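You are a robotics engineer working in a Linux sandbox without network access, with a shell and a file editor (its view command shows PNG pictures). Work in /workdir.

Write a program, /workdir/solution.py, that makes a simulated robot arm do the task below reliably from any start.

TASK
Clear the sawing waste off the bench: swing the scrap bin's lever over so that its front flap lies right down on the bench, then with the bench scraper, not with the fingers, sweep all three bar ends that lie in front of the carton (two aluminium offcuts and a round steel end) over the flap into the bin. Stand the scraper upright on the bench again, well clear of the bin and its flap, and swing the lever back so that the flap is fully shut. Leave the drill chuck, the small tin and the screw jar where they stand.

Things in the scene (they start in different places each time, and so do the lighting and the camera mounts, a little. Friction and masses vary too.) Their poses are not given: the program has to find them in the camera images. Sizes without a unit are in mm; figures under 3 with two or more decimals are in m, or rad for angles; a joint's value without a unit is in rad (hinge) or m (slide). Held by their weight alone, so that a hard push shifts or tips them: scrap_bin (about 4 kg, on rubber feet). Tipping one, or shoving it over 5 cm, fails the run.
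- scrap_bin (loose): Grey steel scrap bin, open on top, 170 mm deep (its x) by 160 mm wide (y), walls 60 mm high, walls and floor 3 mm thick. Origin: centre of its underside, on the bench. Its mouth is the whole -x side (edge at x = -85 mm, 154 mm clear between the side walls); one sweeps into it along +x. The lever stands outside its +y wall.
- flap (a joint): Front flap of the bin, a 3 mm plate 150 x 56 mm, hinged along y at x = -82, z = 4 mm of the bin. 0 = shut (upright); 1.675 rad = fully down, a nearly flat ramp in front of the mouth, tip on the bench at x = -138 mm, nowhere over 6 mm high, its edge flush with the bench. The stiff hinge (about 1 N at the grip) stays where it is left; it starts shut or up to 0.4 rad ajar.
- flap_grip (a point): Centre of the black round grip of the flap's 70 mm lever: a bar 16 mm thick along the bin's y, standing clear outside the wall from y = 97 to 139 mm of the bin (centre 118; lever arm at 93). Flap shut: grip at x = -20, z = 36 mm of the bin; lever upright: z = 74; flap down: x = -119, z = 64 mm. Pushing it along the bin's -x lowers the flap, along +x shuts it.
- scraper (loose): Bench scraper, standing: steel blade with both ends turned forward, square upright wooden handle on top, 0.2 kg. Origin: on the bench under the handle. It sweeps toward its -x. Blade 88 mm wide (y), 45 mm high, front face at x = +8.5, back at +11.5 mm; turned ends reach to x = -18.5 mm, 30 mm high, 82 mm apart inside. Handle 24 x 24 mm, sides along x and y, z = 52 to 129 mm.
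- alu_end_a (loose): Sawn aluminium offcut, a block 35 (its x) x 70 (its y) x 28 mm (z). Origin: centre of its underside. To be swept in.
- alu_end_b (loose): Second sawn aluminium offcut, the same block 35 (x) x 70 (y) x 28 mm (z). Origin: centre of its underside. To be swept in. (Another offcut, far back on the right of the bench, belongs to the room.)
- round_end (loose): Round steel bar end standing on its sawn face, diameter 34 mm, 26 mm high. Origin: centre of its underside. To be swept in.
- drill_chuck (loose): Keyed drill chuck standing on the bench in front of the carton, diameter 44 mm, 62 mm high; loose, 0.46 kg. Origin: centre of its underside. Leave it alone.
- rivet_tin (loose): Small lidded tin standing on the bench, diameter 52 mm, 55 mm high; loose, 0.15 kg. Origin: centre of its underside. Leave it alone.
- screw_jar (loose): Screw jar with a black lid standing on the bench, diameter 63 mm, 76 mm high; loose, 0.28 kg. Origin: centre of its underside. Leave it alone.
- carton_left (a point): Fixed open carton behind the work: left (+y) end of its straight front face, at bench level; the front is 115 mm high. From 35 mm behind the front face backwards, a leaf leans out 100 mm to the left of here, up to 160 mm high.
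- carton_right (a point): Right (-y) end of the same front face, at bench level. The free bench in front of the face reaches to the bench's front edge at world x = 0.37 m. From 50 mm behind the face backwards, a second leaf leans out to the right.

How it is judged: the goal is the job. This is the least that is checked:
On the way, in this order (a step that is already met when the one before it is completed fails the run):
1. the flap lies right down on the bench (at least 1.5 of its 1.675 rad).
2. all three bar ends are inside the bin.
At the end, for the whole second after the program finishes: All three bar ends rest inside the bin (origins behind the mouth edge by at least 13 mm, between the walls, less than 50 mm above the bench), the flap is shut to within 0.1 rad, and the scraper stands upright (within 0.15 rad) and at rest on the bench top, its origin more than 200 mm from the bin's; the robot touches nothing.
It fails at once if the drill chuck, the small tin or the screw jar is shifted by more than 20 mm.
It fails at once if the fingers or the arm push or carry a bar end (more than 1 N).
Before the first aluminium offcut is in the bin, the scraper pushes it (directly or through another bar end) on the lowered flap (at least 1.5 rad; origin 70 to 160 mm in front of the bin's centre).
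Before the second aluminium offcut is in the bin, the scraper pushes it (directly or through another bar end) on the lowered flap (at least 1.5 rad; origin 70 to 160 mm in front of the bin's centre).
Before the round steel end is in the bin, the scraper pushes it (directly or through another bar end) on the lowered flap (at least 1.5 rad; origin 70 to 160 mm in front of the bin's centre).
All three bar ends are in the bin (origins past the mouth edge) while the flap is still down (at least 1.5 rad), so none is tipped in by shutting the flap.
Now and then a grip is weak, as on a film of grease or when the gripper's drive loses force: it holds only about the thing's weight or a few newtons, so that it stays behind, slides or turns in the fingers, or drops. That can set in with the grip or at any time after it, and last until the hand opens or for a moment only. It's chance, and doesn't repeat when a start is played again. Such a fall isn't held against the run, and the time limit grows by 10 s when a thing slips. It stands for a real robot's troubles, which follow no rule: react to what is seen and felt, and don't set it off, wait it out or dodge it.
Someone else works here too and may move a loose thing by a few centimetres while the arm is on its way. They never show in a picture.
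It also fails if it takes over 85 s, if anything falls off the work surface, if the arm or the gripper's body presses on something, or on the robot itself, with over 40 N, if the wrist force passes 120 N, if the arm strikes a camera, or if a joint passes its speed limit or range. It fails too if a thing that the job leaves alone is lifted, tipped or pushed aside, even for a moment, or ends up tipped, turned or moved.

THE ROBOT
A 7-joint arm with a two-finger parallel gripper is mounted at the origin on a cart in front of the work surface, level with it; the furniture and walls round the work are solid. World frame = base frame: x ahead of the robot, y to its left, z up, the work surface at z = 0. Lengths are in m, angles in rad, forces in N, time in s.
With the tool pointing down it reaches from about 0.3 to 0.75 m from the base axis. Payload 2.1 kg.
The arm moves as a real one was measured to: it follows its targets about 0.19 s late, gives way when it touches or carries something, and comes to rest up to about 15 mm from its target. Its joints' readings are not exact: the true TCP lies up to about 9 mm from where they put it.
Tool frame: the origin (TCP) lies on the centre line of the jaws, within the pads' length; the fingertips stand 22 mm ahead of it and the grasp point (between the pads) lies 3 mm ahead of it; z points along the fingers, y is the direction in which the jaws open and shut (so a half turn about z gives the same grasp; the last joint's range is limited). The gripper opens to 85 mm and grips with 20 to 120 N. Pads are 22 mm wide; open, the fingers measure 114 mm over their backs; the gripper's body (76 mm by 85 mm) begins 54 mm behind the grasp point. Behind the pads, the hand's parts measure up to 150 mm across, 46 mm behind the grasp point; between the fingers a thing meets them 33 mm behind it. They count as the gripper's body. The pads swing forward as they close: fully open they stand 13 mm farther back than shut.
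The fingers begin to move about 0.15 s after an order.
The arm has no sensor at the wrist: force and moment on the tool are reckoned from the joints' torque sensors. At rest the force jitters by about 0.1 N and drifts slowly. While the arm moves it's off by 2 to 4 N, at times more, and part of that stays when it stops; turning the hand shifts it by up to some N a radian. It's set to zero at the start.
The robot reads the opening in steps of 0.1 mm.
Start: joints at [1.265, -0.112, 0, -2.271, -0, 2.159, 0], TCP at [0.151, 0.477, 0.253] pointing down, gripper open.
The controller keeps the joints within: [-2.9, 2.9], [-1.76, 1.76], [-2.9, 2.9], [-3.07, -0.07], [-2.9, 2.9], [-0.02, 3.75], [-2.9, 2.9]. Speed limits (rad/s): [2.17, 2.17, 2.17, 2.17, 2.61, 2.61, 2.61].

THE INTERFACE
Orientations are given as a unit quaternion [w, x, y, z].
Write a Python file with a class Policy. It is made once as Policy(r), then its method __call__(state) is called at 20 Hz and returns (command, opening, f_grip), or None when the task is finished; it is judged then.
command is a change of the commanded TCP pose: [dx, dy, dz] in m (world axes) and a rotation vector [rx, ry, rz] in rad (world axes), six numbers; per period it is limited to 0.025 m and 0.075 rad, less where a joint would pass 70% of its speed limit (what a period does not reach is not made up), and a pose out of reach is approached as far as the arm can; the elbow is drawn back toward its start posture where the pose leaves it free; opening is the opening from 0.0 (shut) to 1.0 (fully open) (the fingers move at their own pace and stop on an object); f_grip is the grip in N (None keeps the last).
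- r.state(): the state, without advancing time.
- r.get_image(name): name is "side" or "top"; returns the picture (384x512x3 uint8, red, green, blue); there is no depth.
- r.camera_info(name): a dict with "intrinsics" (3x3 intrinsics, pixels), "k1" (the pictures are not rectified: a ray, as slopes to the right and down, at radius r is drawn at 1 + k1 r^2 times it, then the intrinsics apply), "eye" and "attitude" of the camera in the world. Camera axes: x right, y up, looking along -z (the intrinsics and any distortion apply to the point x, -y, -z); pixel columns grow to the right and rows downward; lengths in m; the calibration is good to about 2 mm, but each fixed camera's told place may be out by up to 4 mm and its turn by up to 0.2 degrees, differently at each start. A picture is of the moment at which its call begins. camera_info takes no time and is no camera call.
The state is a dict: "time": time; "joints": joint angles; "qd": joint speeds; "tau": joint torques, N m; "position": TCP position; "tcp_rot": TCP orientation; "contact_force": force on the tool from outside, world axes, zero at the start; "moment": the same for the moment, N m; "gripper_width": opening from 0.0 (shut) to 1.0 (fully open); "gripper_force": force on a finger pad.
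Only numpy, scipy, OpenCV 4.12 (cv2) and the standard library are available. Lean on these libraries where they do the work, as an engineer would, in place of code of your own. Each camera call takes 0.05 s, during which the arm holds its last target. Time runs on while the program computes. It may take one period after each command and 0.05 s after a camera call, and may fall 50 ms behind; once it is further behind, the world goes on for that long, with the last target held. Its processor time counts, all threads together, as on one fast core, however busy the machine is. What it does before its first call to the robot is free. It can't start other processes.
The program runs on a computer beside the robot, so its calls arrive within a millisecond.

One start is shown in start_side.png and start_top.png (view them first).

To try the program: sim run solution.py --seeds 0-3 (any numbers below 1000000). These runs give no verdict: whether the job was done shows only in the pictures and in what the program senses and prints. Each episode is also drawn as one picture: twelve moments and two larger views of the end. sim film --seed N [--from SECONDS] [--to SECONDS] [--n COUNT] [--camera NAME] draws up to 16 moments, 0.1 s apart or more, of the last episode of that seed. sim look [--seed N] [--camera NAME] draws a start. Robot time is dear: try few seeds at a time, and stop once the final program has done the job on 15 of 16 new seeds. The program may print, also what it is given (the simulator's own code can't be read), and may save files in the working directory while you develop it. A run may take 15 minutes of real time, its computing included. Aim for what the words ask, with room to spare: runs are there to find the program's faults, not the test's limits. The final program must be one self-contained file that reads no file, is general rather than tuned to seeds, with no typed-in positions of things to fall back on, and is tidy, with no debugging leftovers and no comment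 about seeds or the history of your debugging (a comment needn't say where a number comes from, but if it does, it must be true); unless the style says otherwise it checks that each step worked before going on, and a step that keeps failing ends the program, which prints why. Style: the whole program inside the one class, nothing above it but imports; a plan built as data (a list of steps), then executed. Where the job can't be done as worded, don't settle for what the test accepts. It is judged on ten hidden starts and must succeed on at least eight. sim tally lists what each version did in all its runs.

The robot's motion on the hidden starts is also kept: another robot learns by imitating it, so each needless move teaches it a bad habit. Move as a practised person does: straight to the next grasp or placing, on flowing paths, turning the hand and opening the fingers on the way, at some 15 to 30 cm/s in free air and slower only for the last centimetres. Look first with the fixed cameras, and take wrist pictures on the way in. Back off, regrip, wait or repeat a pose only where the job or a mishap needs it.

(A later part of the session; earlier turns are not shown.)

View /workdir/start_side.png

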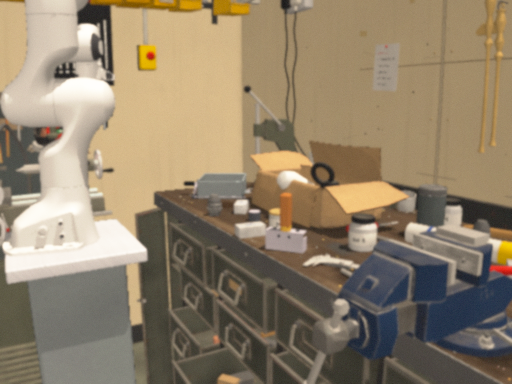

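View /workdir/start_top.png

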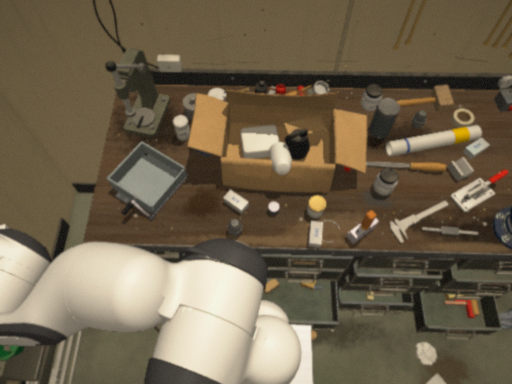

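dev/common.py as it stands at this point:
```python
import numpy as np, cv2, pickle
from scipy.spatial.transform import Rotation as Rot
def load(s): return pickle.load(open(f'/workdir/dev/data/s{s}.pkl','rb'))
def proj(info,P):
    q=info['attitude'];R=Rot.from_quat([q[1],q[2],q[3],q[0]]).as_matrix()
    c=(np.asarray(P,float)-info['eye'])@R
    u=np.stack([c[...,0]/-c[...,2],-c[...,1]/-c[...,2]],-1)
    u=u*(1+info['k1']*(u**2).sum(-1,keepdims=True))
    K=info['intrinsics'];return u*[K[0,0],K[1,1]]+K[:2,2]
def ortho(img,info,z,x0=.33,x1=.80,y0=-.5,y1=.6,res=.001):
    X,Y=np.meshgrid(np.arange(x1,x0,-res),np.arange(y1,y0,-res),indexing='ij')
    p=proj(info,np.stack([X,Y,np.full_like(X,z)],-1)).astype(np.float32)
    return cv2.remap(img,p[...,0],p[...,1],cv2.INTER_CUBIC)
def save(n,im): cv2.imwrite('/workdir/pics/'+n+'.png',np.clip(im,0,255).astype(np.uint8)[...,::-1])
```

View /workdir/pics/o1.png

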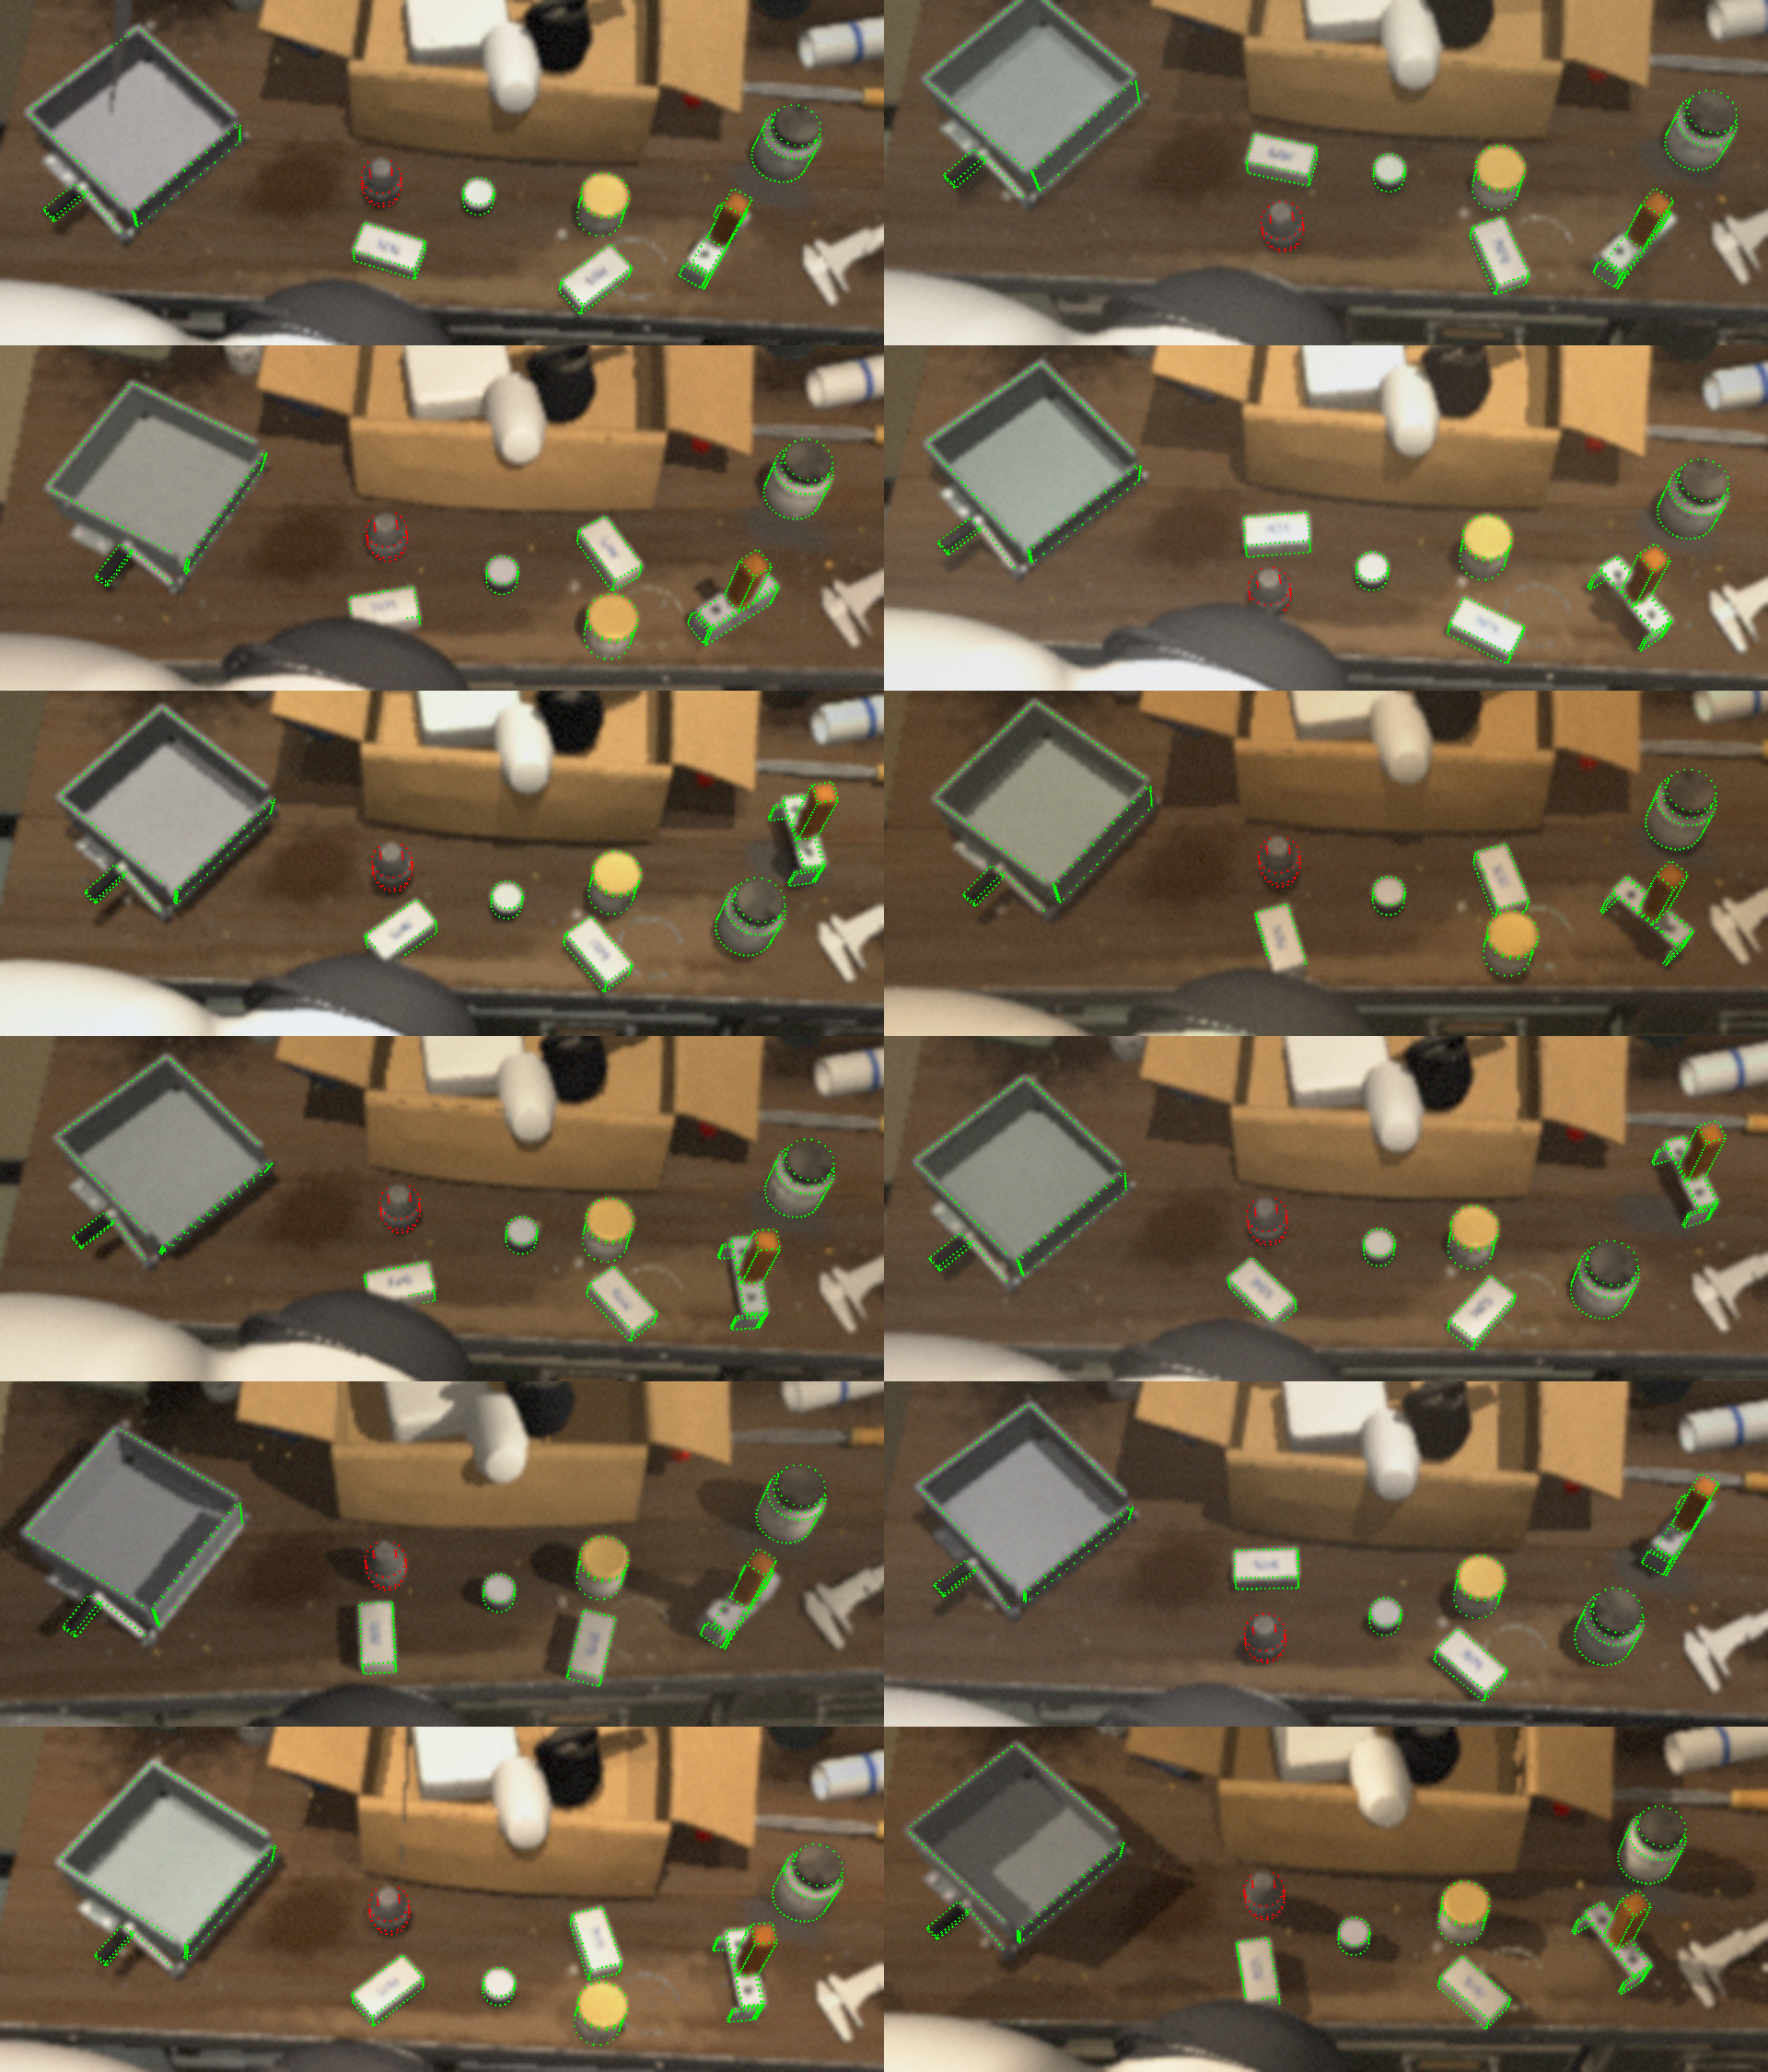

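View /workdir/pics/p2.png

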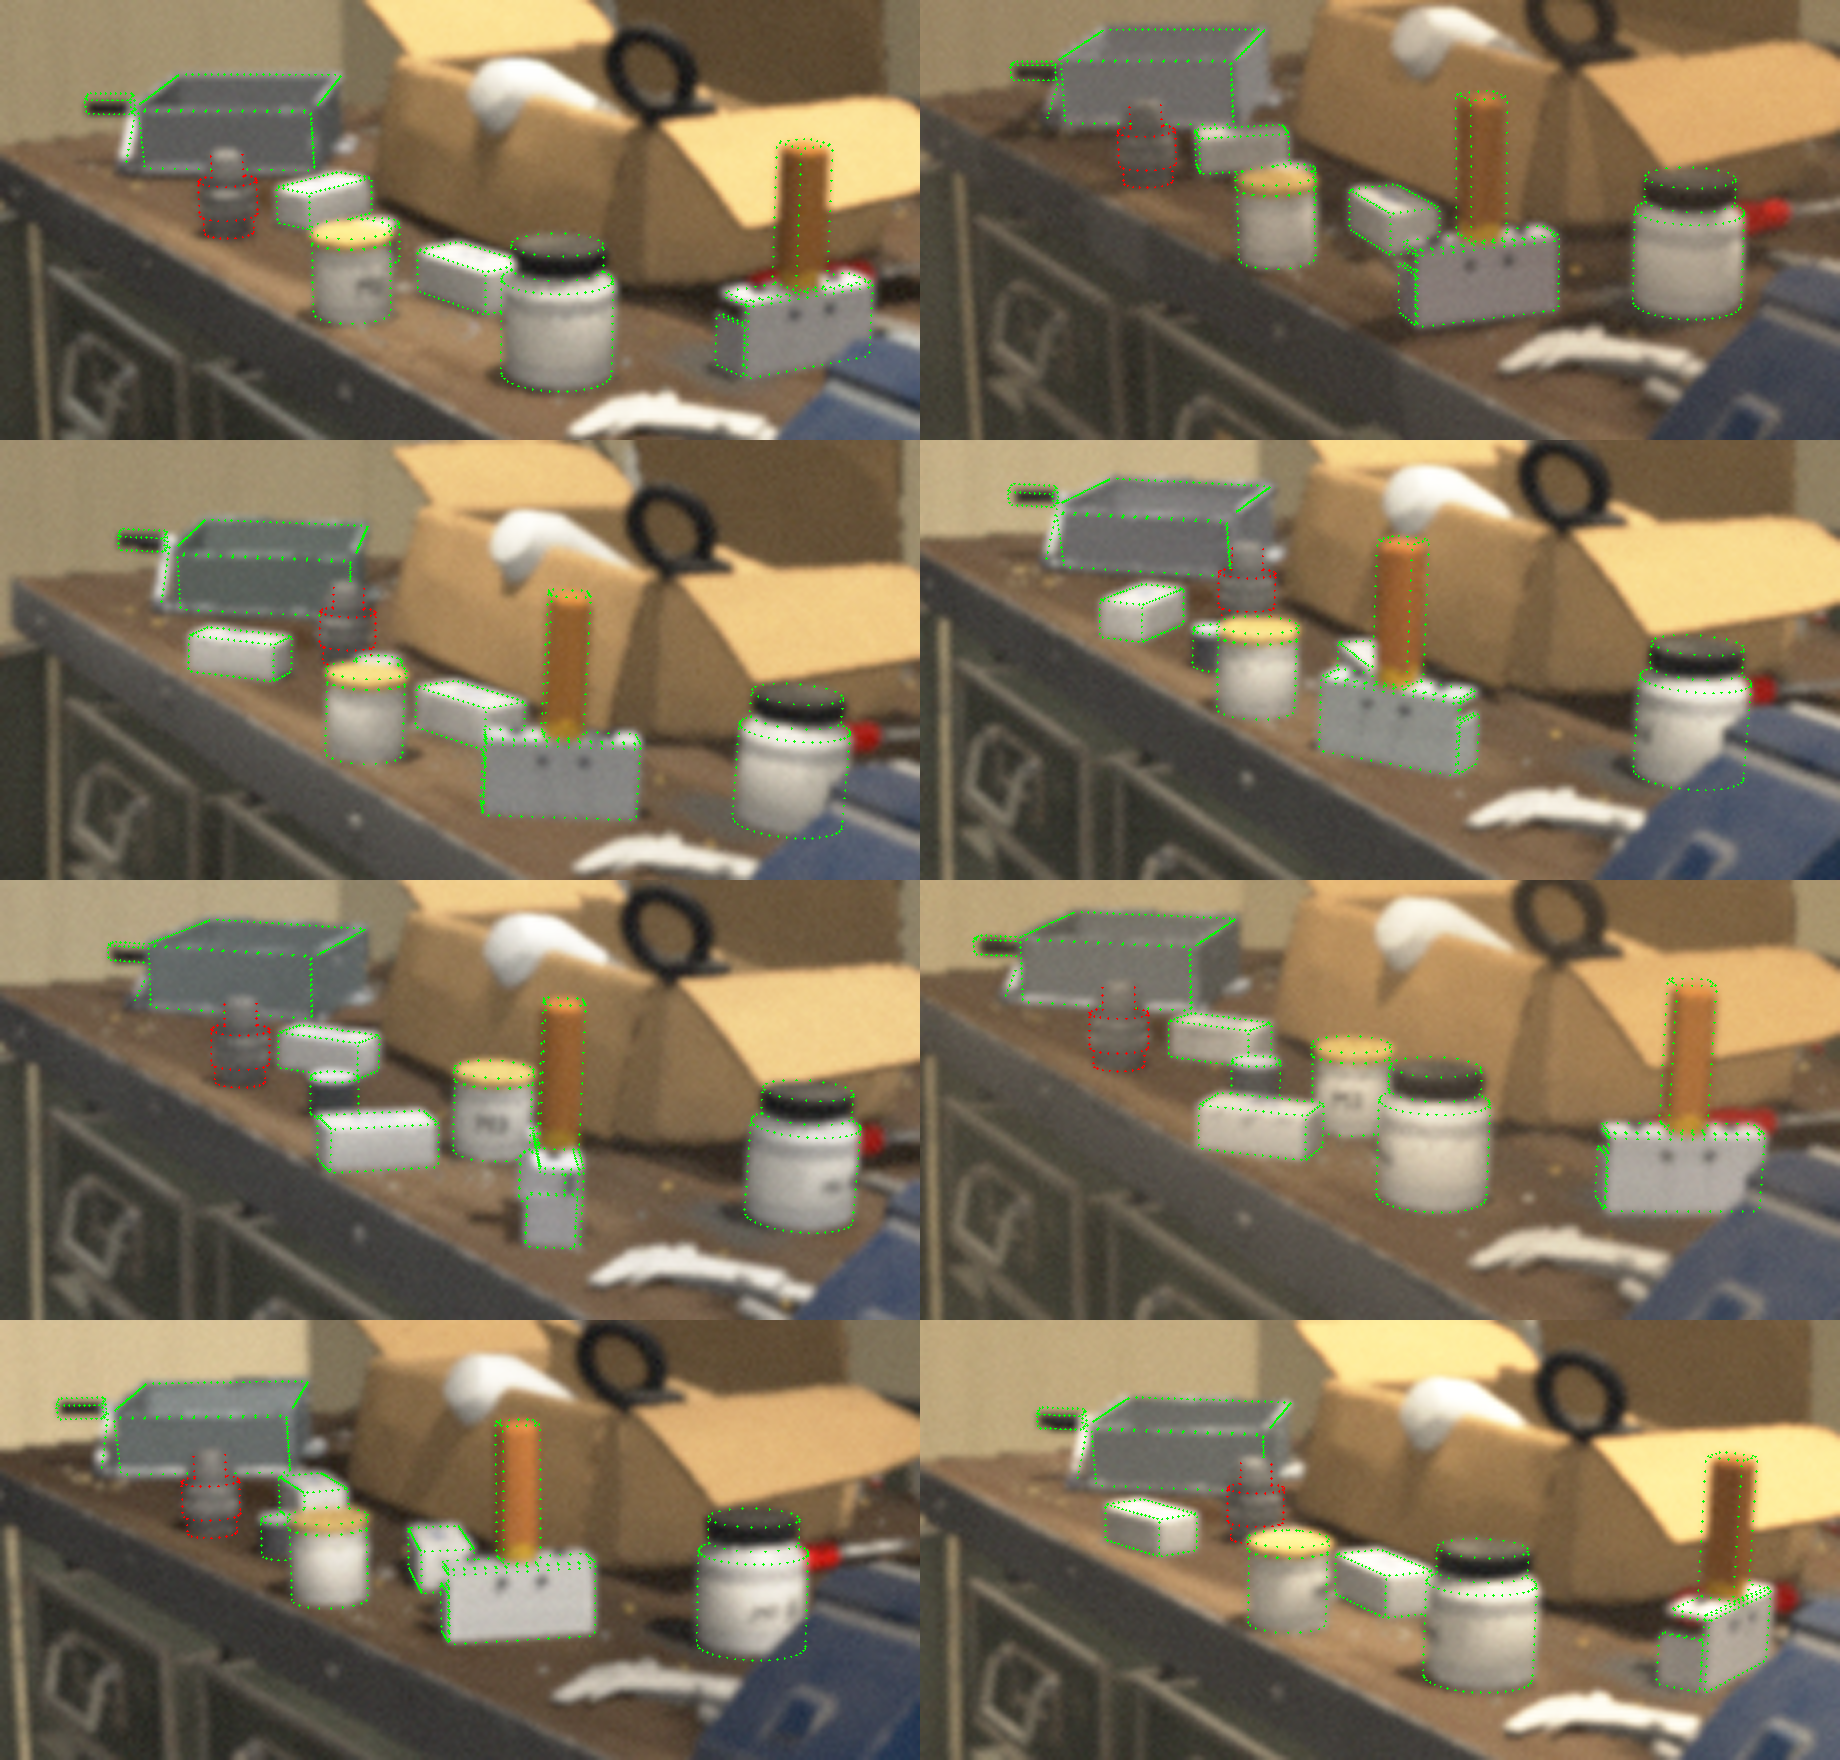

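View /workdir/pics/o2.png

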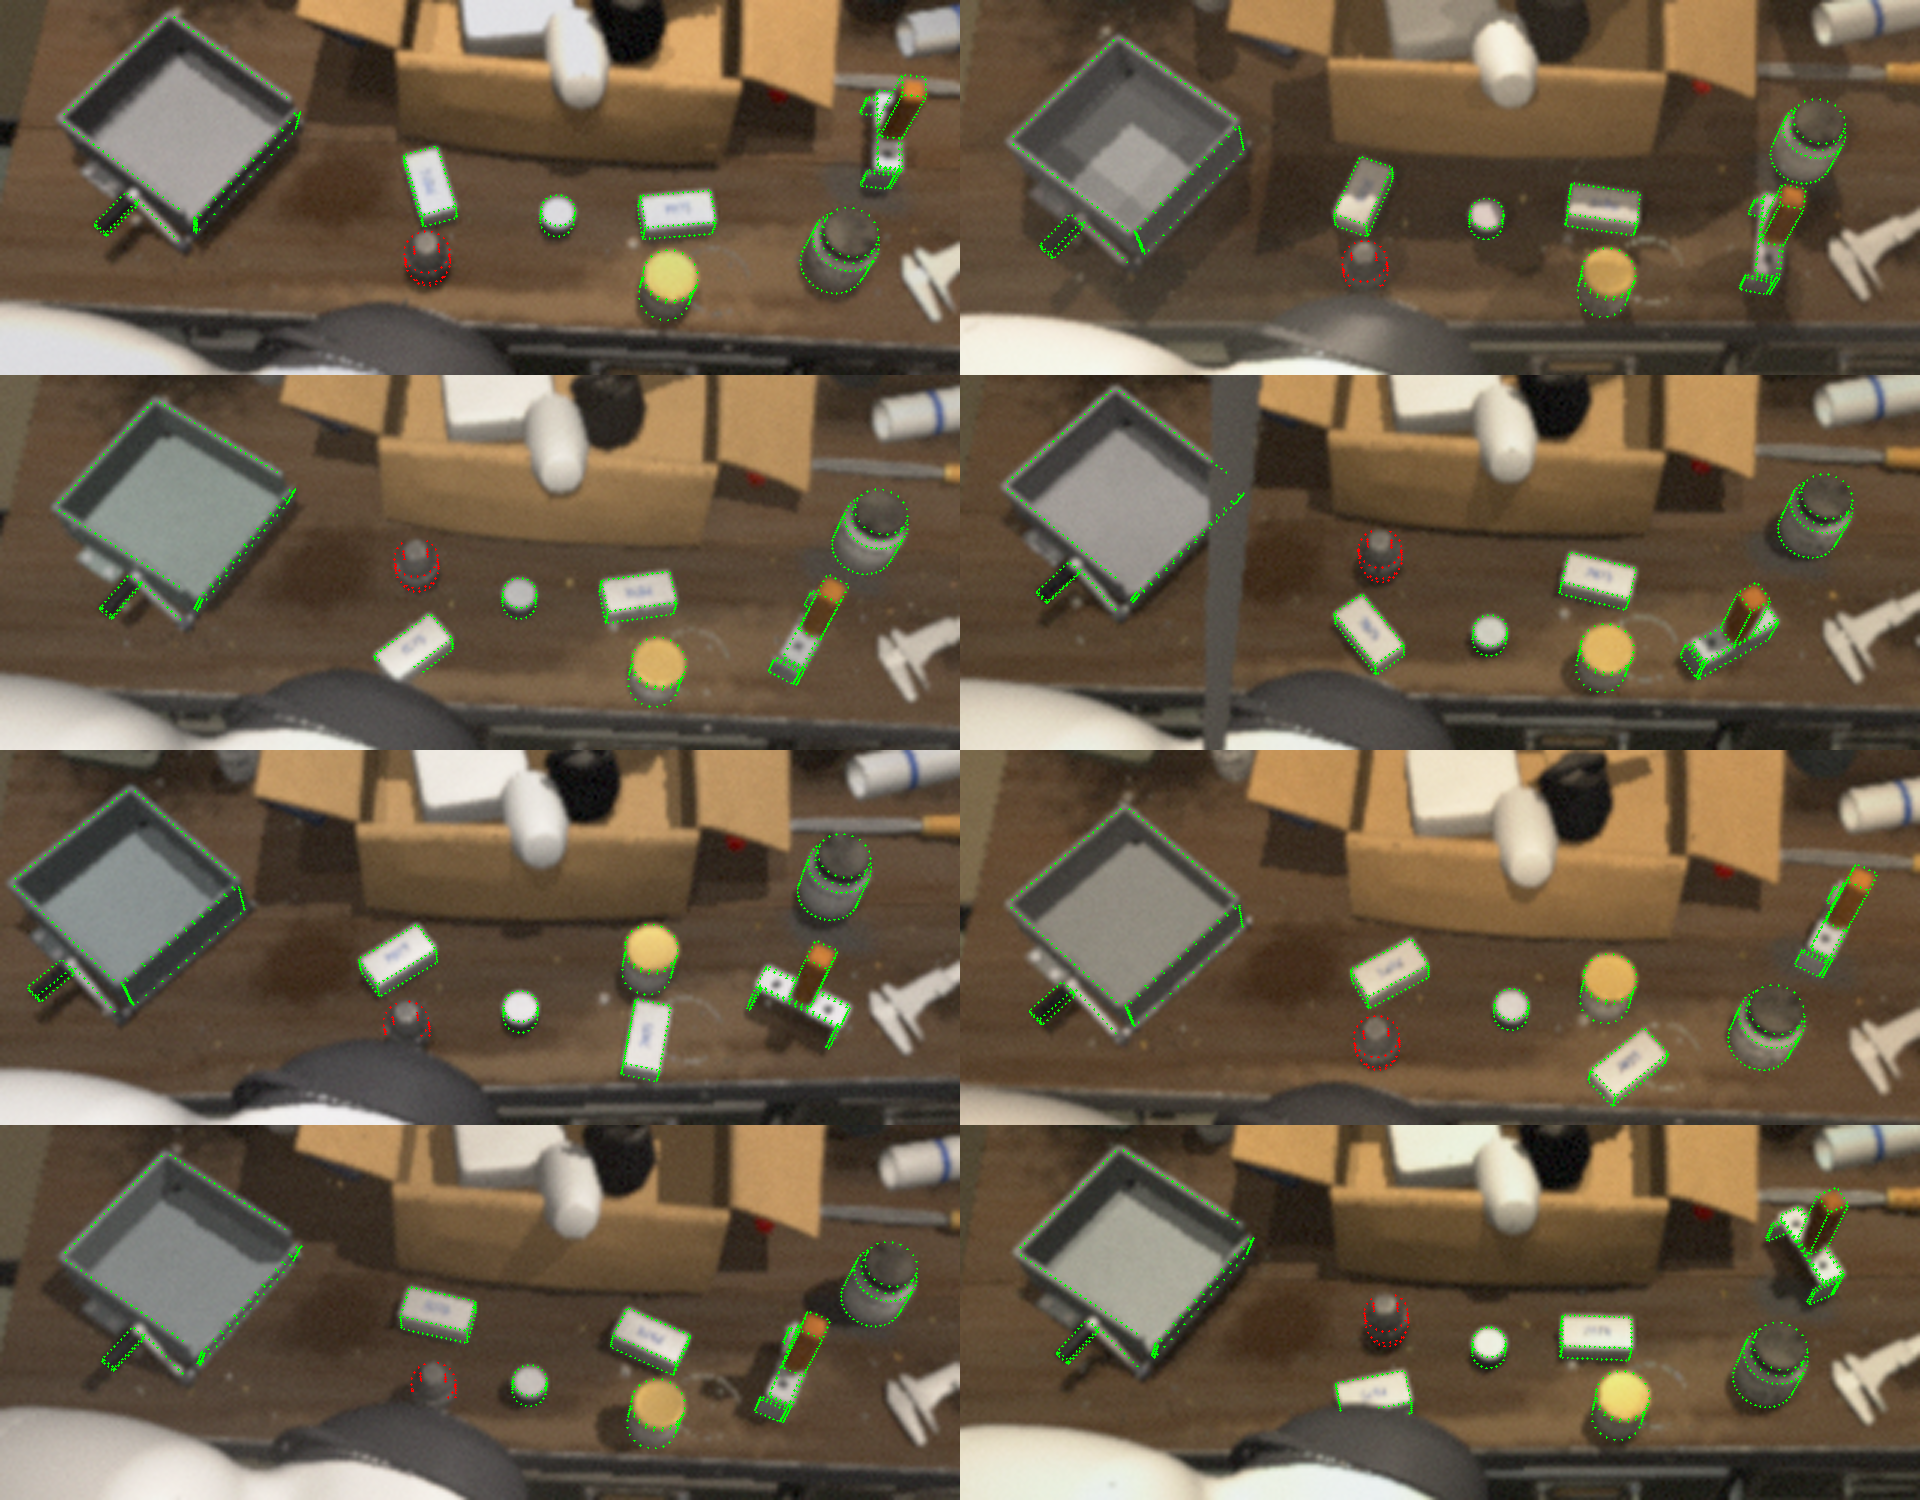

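```bash
cd /workdir; cat > dev/ident.py <<'E'
import numpy as np, pickle
from scipy.spatial.transform import Rotation as R
class Policy:
    def __init__(s,r):
        s.r=r;s.log=[];s.pics=[];s.g=s.run()
    def run(s):
        st=s.r.state();p=st['position'].copy();rot=R.from_quat(st['tcp_rot'],scalar_first=True)
        yaw=rot.as_euler('xyz')[2];print(yaw)
        s.p=p;s.yaw=yaw
        for tgt,y,T,hold,op in [((.42,.32,.16),-.7,1.6,.8,.5),((.42,.32,.12),-.7,.6,.6,.5),((.47,-.2,.22),0,2.6,.6,1),((.48,-.32,.2),.5,1,.5,.3),((.5,-.05,.2),0,1.8,.5,.3),((.43,.06,.2),0,1.5,.3,.3),((.53,.3,.2),-.7,2.5,.8,.3)]:
            p0=s.p.copy();y0=s.yaw;n=int(T*20)
            for i in range(n+int(hold*20)):
                u=min((i+1)/n,1);u=u**3*(10-15*u+6*u*u)
                q=p0+u*(np.array(tgt)-p0);yy=y0+u*(y-y0)
                c=np.r_[q-s.p,0,0,yy-s.yaw];s.p=q;s.yaw=yy
                yield c,op,None
            s.pics.append((s.r.state(),s.r.get_image('top'),s.r.get_image('side')))
        pickle.dump((s.log,s.pics),open('/workdir/dev/ident.pkl','wb'))
    def __call__(s,st):
        c=next(s.g,None)
        if c: s.log.append((st,s.p.copy(),s.yaw))
        return c
E
sim run dev/ident.py --seeds 0; cd dev; cat >> common.py <<'E'
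def plot(name,panels,W=1700,H=210):
    out=[]
    cols=[(220,0,0),(0,150,0),(0,0,255),(200,150,0),(0,0,0),(200,0,200),(0,170,170)]
    for title,t,Y in panels:
        Y=np.asarray(Y,float).reshape(len(t),-1);t=np.asarray(t);im=np.full((H,W,3),255,np.uint8)
        lo,hi=np.nanmin(Y),np.nanmax(Y);hi+=1e-9
        X=lambda a:60+(a-t[0])/(t[-1]-t[0])*(W-70);V=lambda a:H-15-(a-lo)/(hi-lo)*(H-30)
        for k in range(int(t[0])+1,int(t[-1])+1):
            cv2.line(im,(int(X(k)),0),(int(X(k)),H),(225,225,225));cv2.putText(im,str(k),(int(X(k))-5,H-2),0,.35,(0,0,0))
        st=10**np.floor(np.log10((hi-lo)/2.5));st*=1 if (hi-lo)/st<8 else 2 if (hi-lo)/st<16 else 5
        for v in np.arange(np.ceil(lo/st)*st,hi,st):
            cv2.line(im,(55,int(V(v))),(W,int(V(v))),(225,225,225));cv2.putText(im,f'{v+0:.3g}' if abs(v)>1e-9 else '0',(2,int(V(v))+4),0,.4,(0,0,0))
        for k in range(Y.shape[1]): cv2.polylines(im,[np.int32(np.c_[X(t),V(Y[:,k])]*8)],False,cols[k],1,cv2.LINE_AA,3)
        cv2.putText(im,title,(70,14),0,.5,(0,0,0));out.append(im)
    save(name,np.vstack(out))
E
python3 - <<'E'
from common import *
log,pics=pickle.load(open('ident.pkl','rb'))
t=np.array([l[0]['time'] for l in log]);P=np.array([l[0]['position'] for l in log]);C=np.array([l[1] for l in log]);Y=np.array([l[2] for l in log])
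Rm=Rot.from_quat([l[0]['tcp_rot'] for l in log],scalar_first=True)
d=.19
Cd=np.c_[[np.interp(t-d,t,C[:,k]) for k in range(3)]].T;Yd=np.interp(t-d,t,Y)
re=(Rm*Rot.from_euler('xyz',np.c_[Yd*0+np.pi,Yd*0,Yd]).inv()).as_rotvec()
plot('z1',[('pos',t,P),('err vs delayed mm',t,(P-Cd)*1e3),('rot err',t,re),('force',t,[l[0]['contact_force'] for l in log]),('w',t,[l[0]['gripper_width'] for l in log]),('q',t,[l[0]['joints'] for l in log])])
save('z2',np.vstack([np.hstack([np.vstack([p[1][90:290,60:440],p[2][90:290,80:460]]) for p in pics[i:i+4]]) for i in (0,3)]))
E
```

View /workdir/pics/z1.png

View /workdir/pics/z2.png

```text
seed 0: ran (17.7 s)
  peaks (forces smoothed over 0.04 s; joint_speed as a share of its limit): {'wrist_N': 1.37, 'joint_speed': 0.51}
  printed:
    1.264985267939633
seed 0 drawn, picture: /workdir/pics/film_33_0.png
1 run
```

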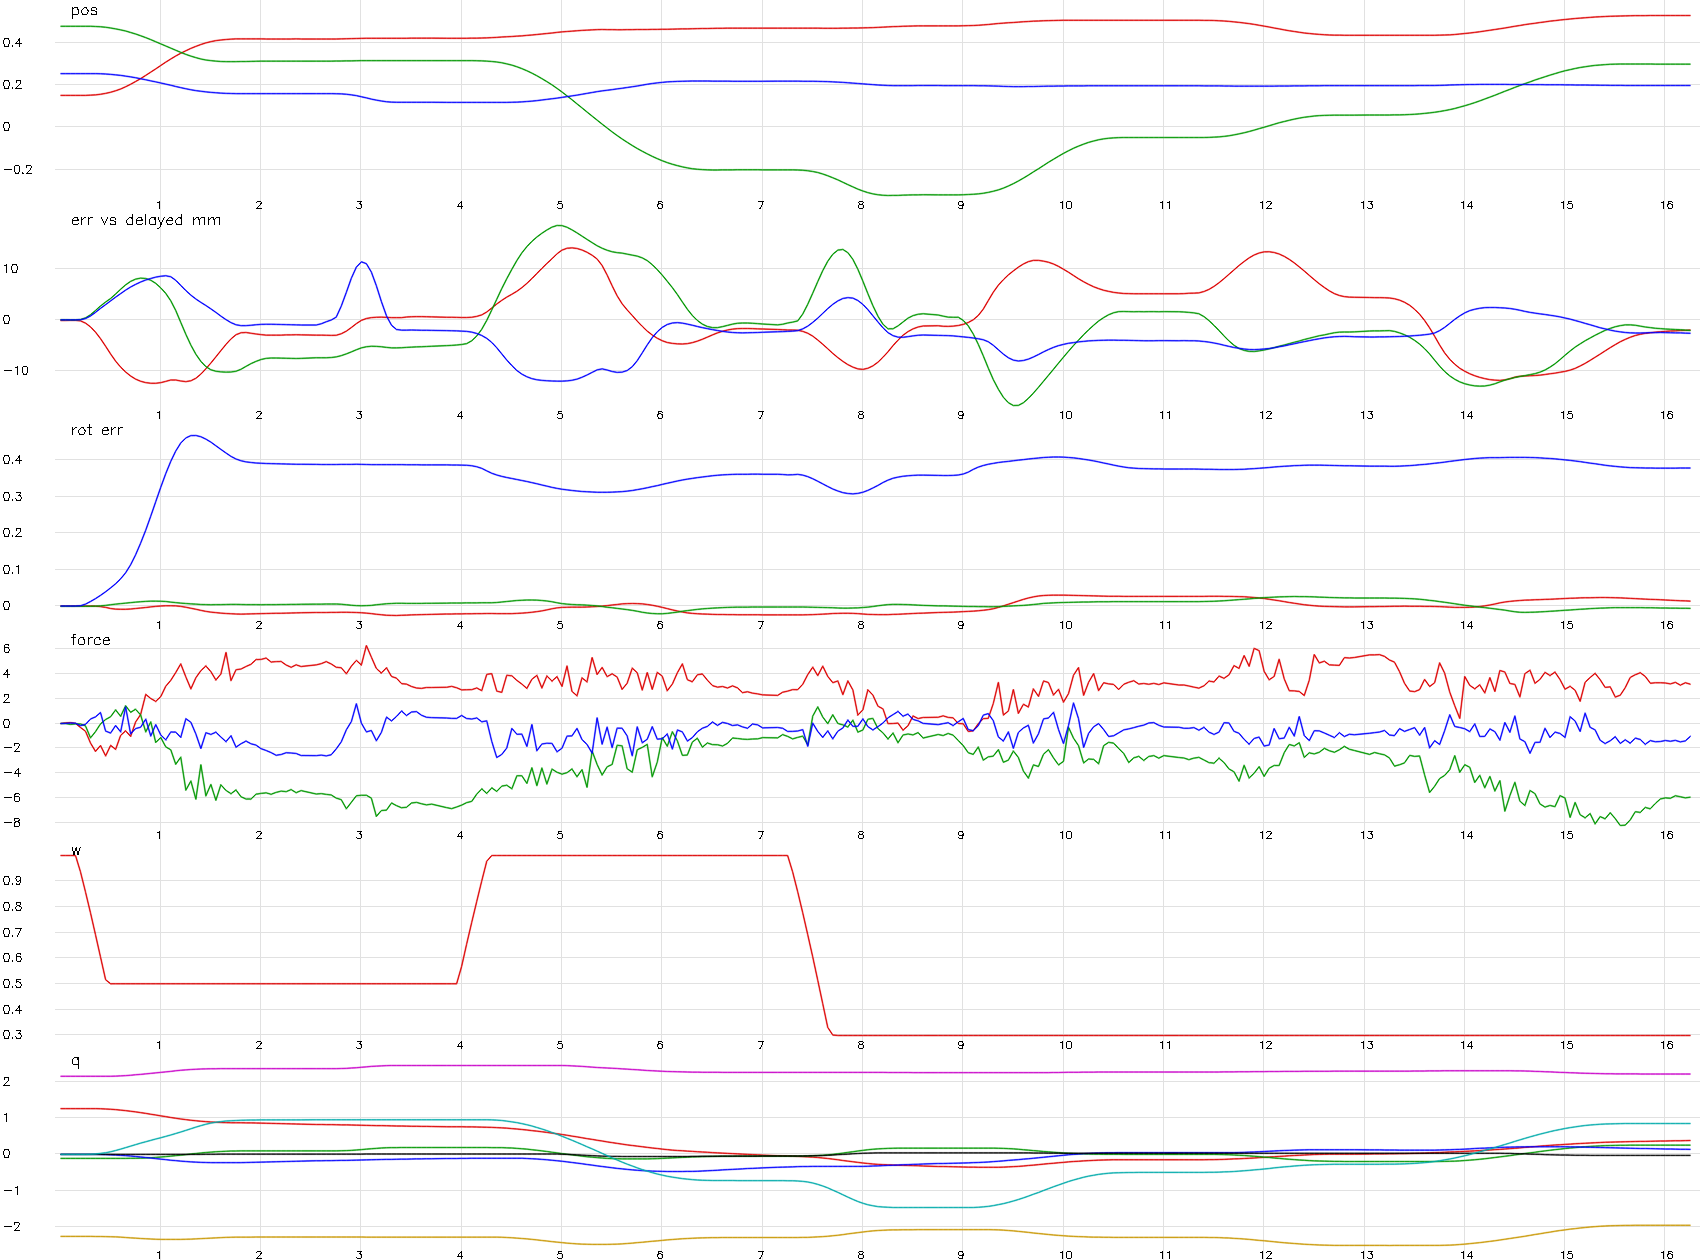

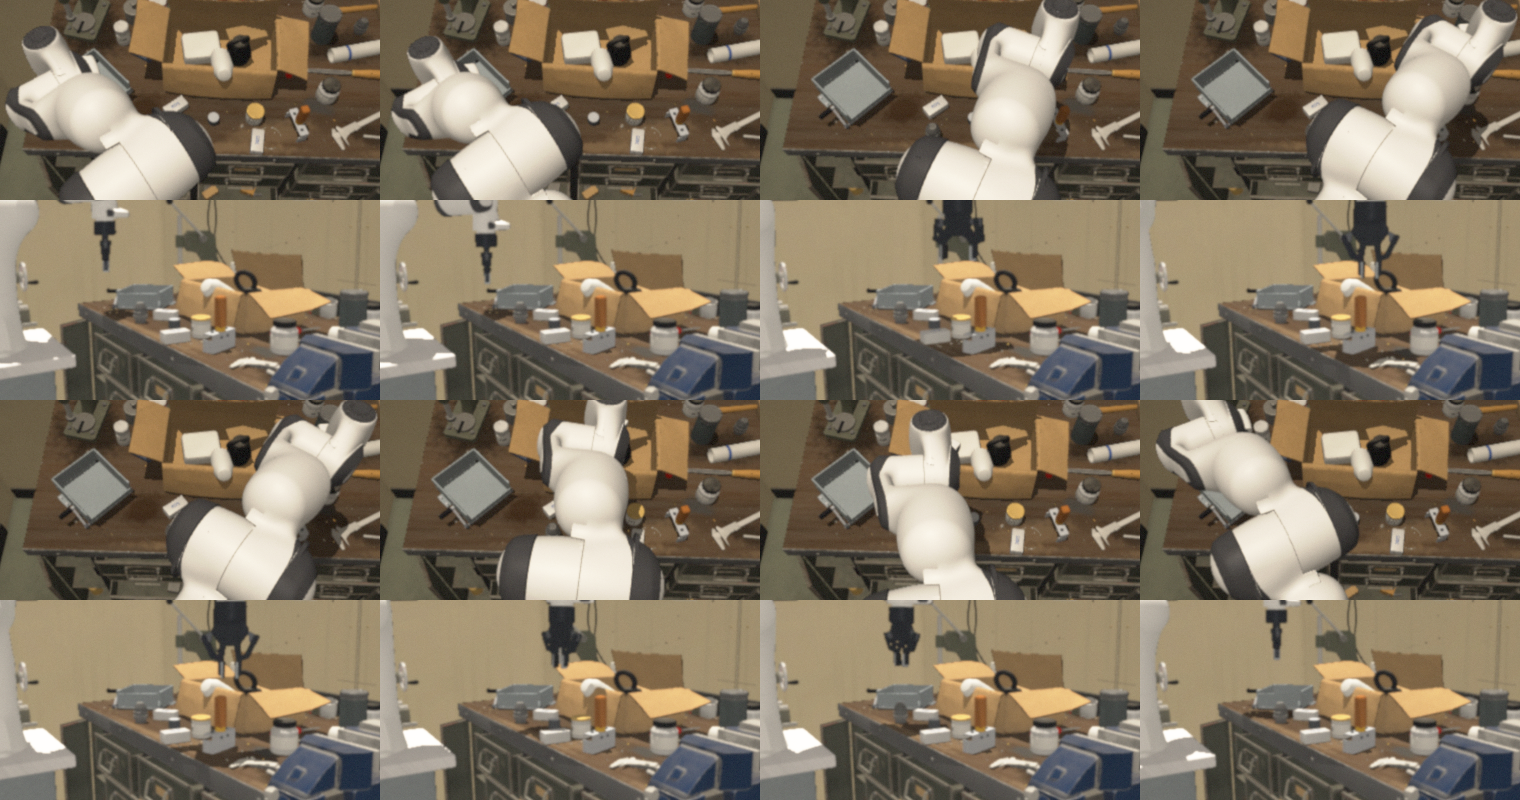

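```bash
cd /workdir/dev; cat > idfit.py <<'E'
from common import *
from scipy.optimize import least_squares
log,pics=pickle.load(open('ident.pkl','rb'))
def jac(q,p):
    links = ((0, 0.333, 0), (0, 0, -1), (0, 0.316, 1), (0.0825, 0, 1),(-0.0825, 0.384, -1), (0, 0, 1), (0.088, 0, 1))
    R=np.eye(3);o=np.zeros(3);J=[]
    for (a,d,tw),x in zip(links,q):
        o=o+R@[a,0,0];R=R@Rot.from_rotvec([tw*np.pi/2,0,0]).as_matrix();o=o+R@[0,0,d];R=R@Rot.from_rotvec([0,0,x]).as_matrix()
        J.append(np.r_[np.cross(R[:,2],p-o),R[:,2]])
    return np.array(J).T
t=np.array([l[0]['time'] for l in log]);P=np.array([l[0]['position'] for l in log]);C=np.array([l[1] for l in log]);Y=np.array([l[2] for l in log])
Y=1.265+np.cumsum(np.clip(np.diff(np.r_[1.265,Y]),-.075,.075))
Rm=Rot.from_quat([l[0]['tcp_rot'] for l in log],scalar_first=True)
E=np.c_[C-P,(Rot.from_euler('xyz',np.c_[Y*0+np.pi,Y*0,Y])*Rm.inv()).as_rotvec()]
Q=np.array([l[0]['joints'] for l in log]);QD=np.array([l[0]['qd'] for l in log]);J=np.array([jac(q,p) for q,p in zip(Q,P)])
QDD=np.gradient(QD,t,axis=0)
W=np.array([1,1,1,.12,.12,.05])*1e3
def model(x,mode):
    s=np.zeros(7);S=[]
    for i in range(len(t)):
        dq=Q[min(i+1,len(t)-1)]-Q[i]
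        s=np.sign(dq)+(s-np.sign(dq))*np.exp(-np.abs(dq)/abs(x[9]));S.append(s)
    S=np.array(S)*x[10]+np.tanh(QD/x[11])*(1-x[10])
    if mode==0: dq=S*x[:7]+x[7]*QD+x[8]*QDD
    else:
        K=np.einsum('nij,i,nik->njk',J,np.array([750,750,750,15,15,15])*x[12],J)+np.diag([40,30,50,25,35,25,10])
        dq=np.linalg.solve(K,(S*x[:7]*100)[...,None])[...,0]+x[7]*QD+x[8]*QDD
    return np.einsum('nij,nj->ni',J,dq)
pan=[]
for mode in (0,1):
    r=least_squares(lambda x:((model(x,mode)-E)*W).ravel(),np.r_[[.01]*7,.19,.01,.002,.5,.02,1],x_scale='jac')
    print(r.x.round(4),np.sqrt((r.fun.reshape(-1,6)**2).mean(0)).round(2));pan.append(('res',t,r.fun.reshape(-1,6)))
plot('z1',pan+[('qd',t,QD)])
E
python3 idfit.py
```

View /workdir/pics/z1.png

```text
[0.0042 0.0359 0.0043 0.0391 0.0457 0.059  0.0402 0.2013 0.0266 0.0281
 0.066  0.2349 1.    ] [4.36 3.91 4.72 2.07 1.51 0.68]
[ 0.0589  0.0504  0.0714  0.0738  0.0643  0.0355  0.0162  0.1475  0.0261
 -0.      0.1333  0.9004  0.2629] [3.64 3.2  3.34 1.31 0.94 0.64]
```

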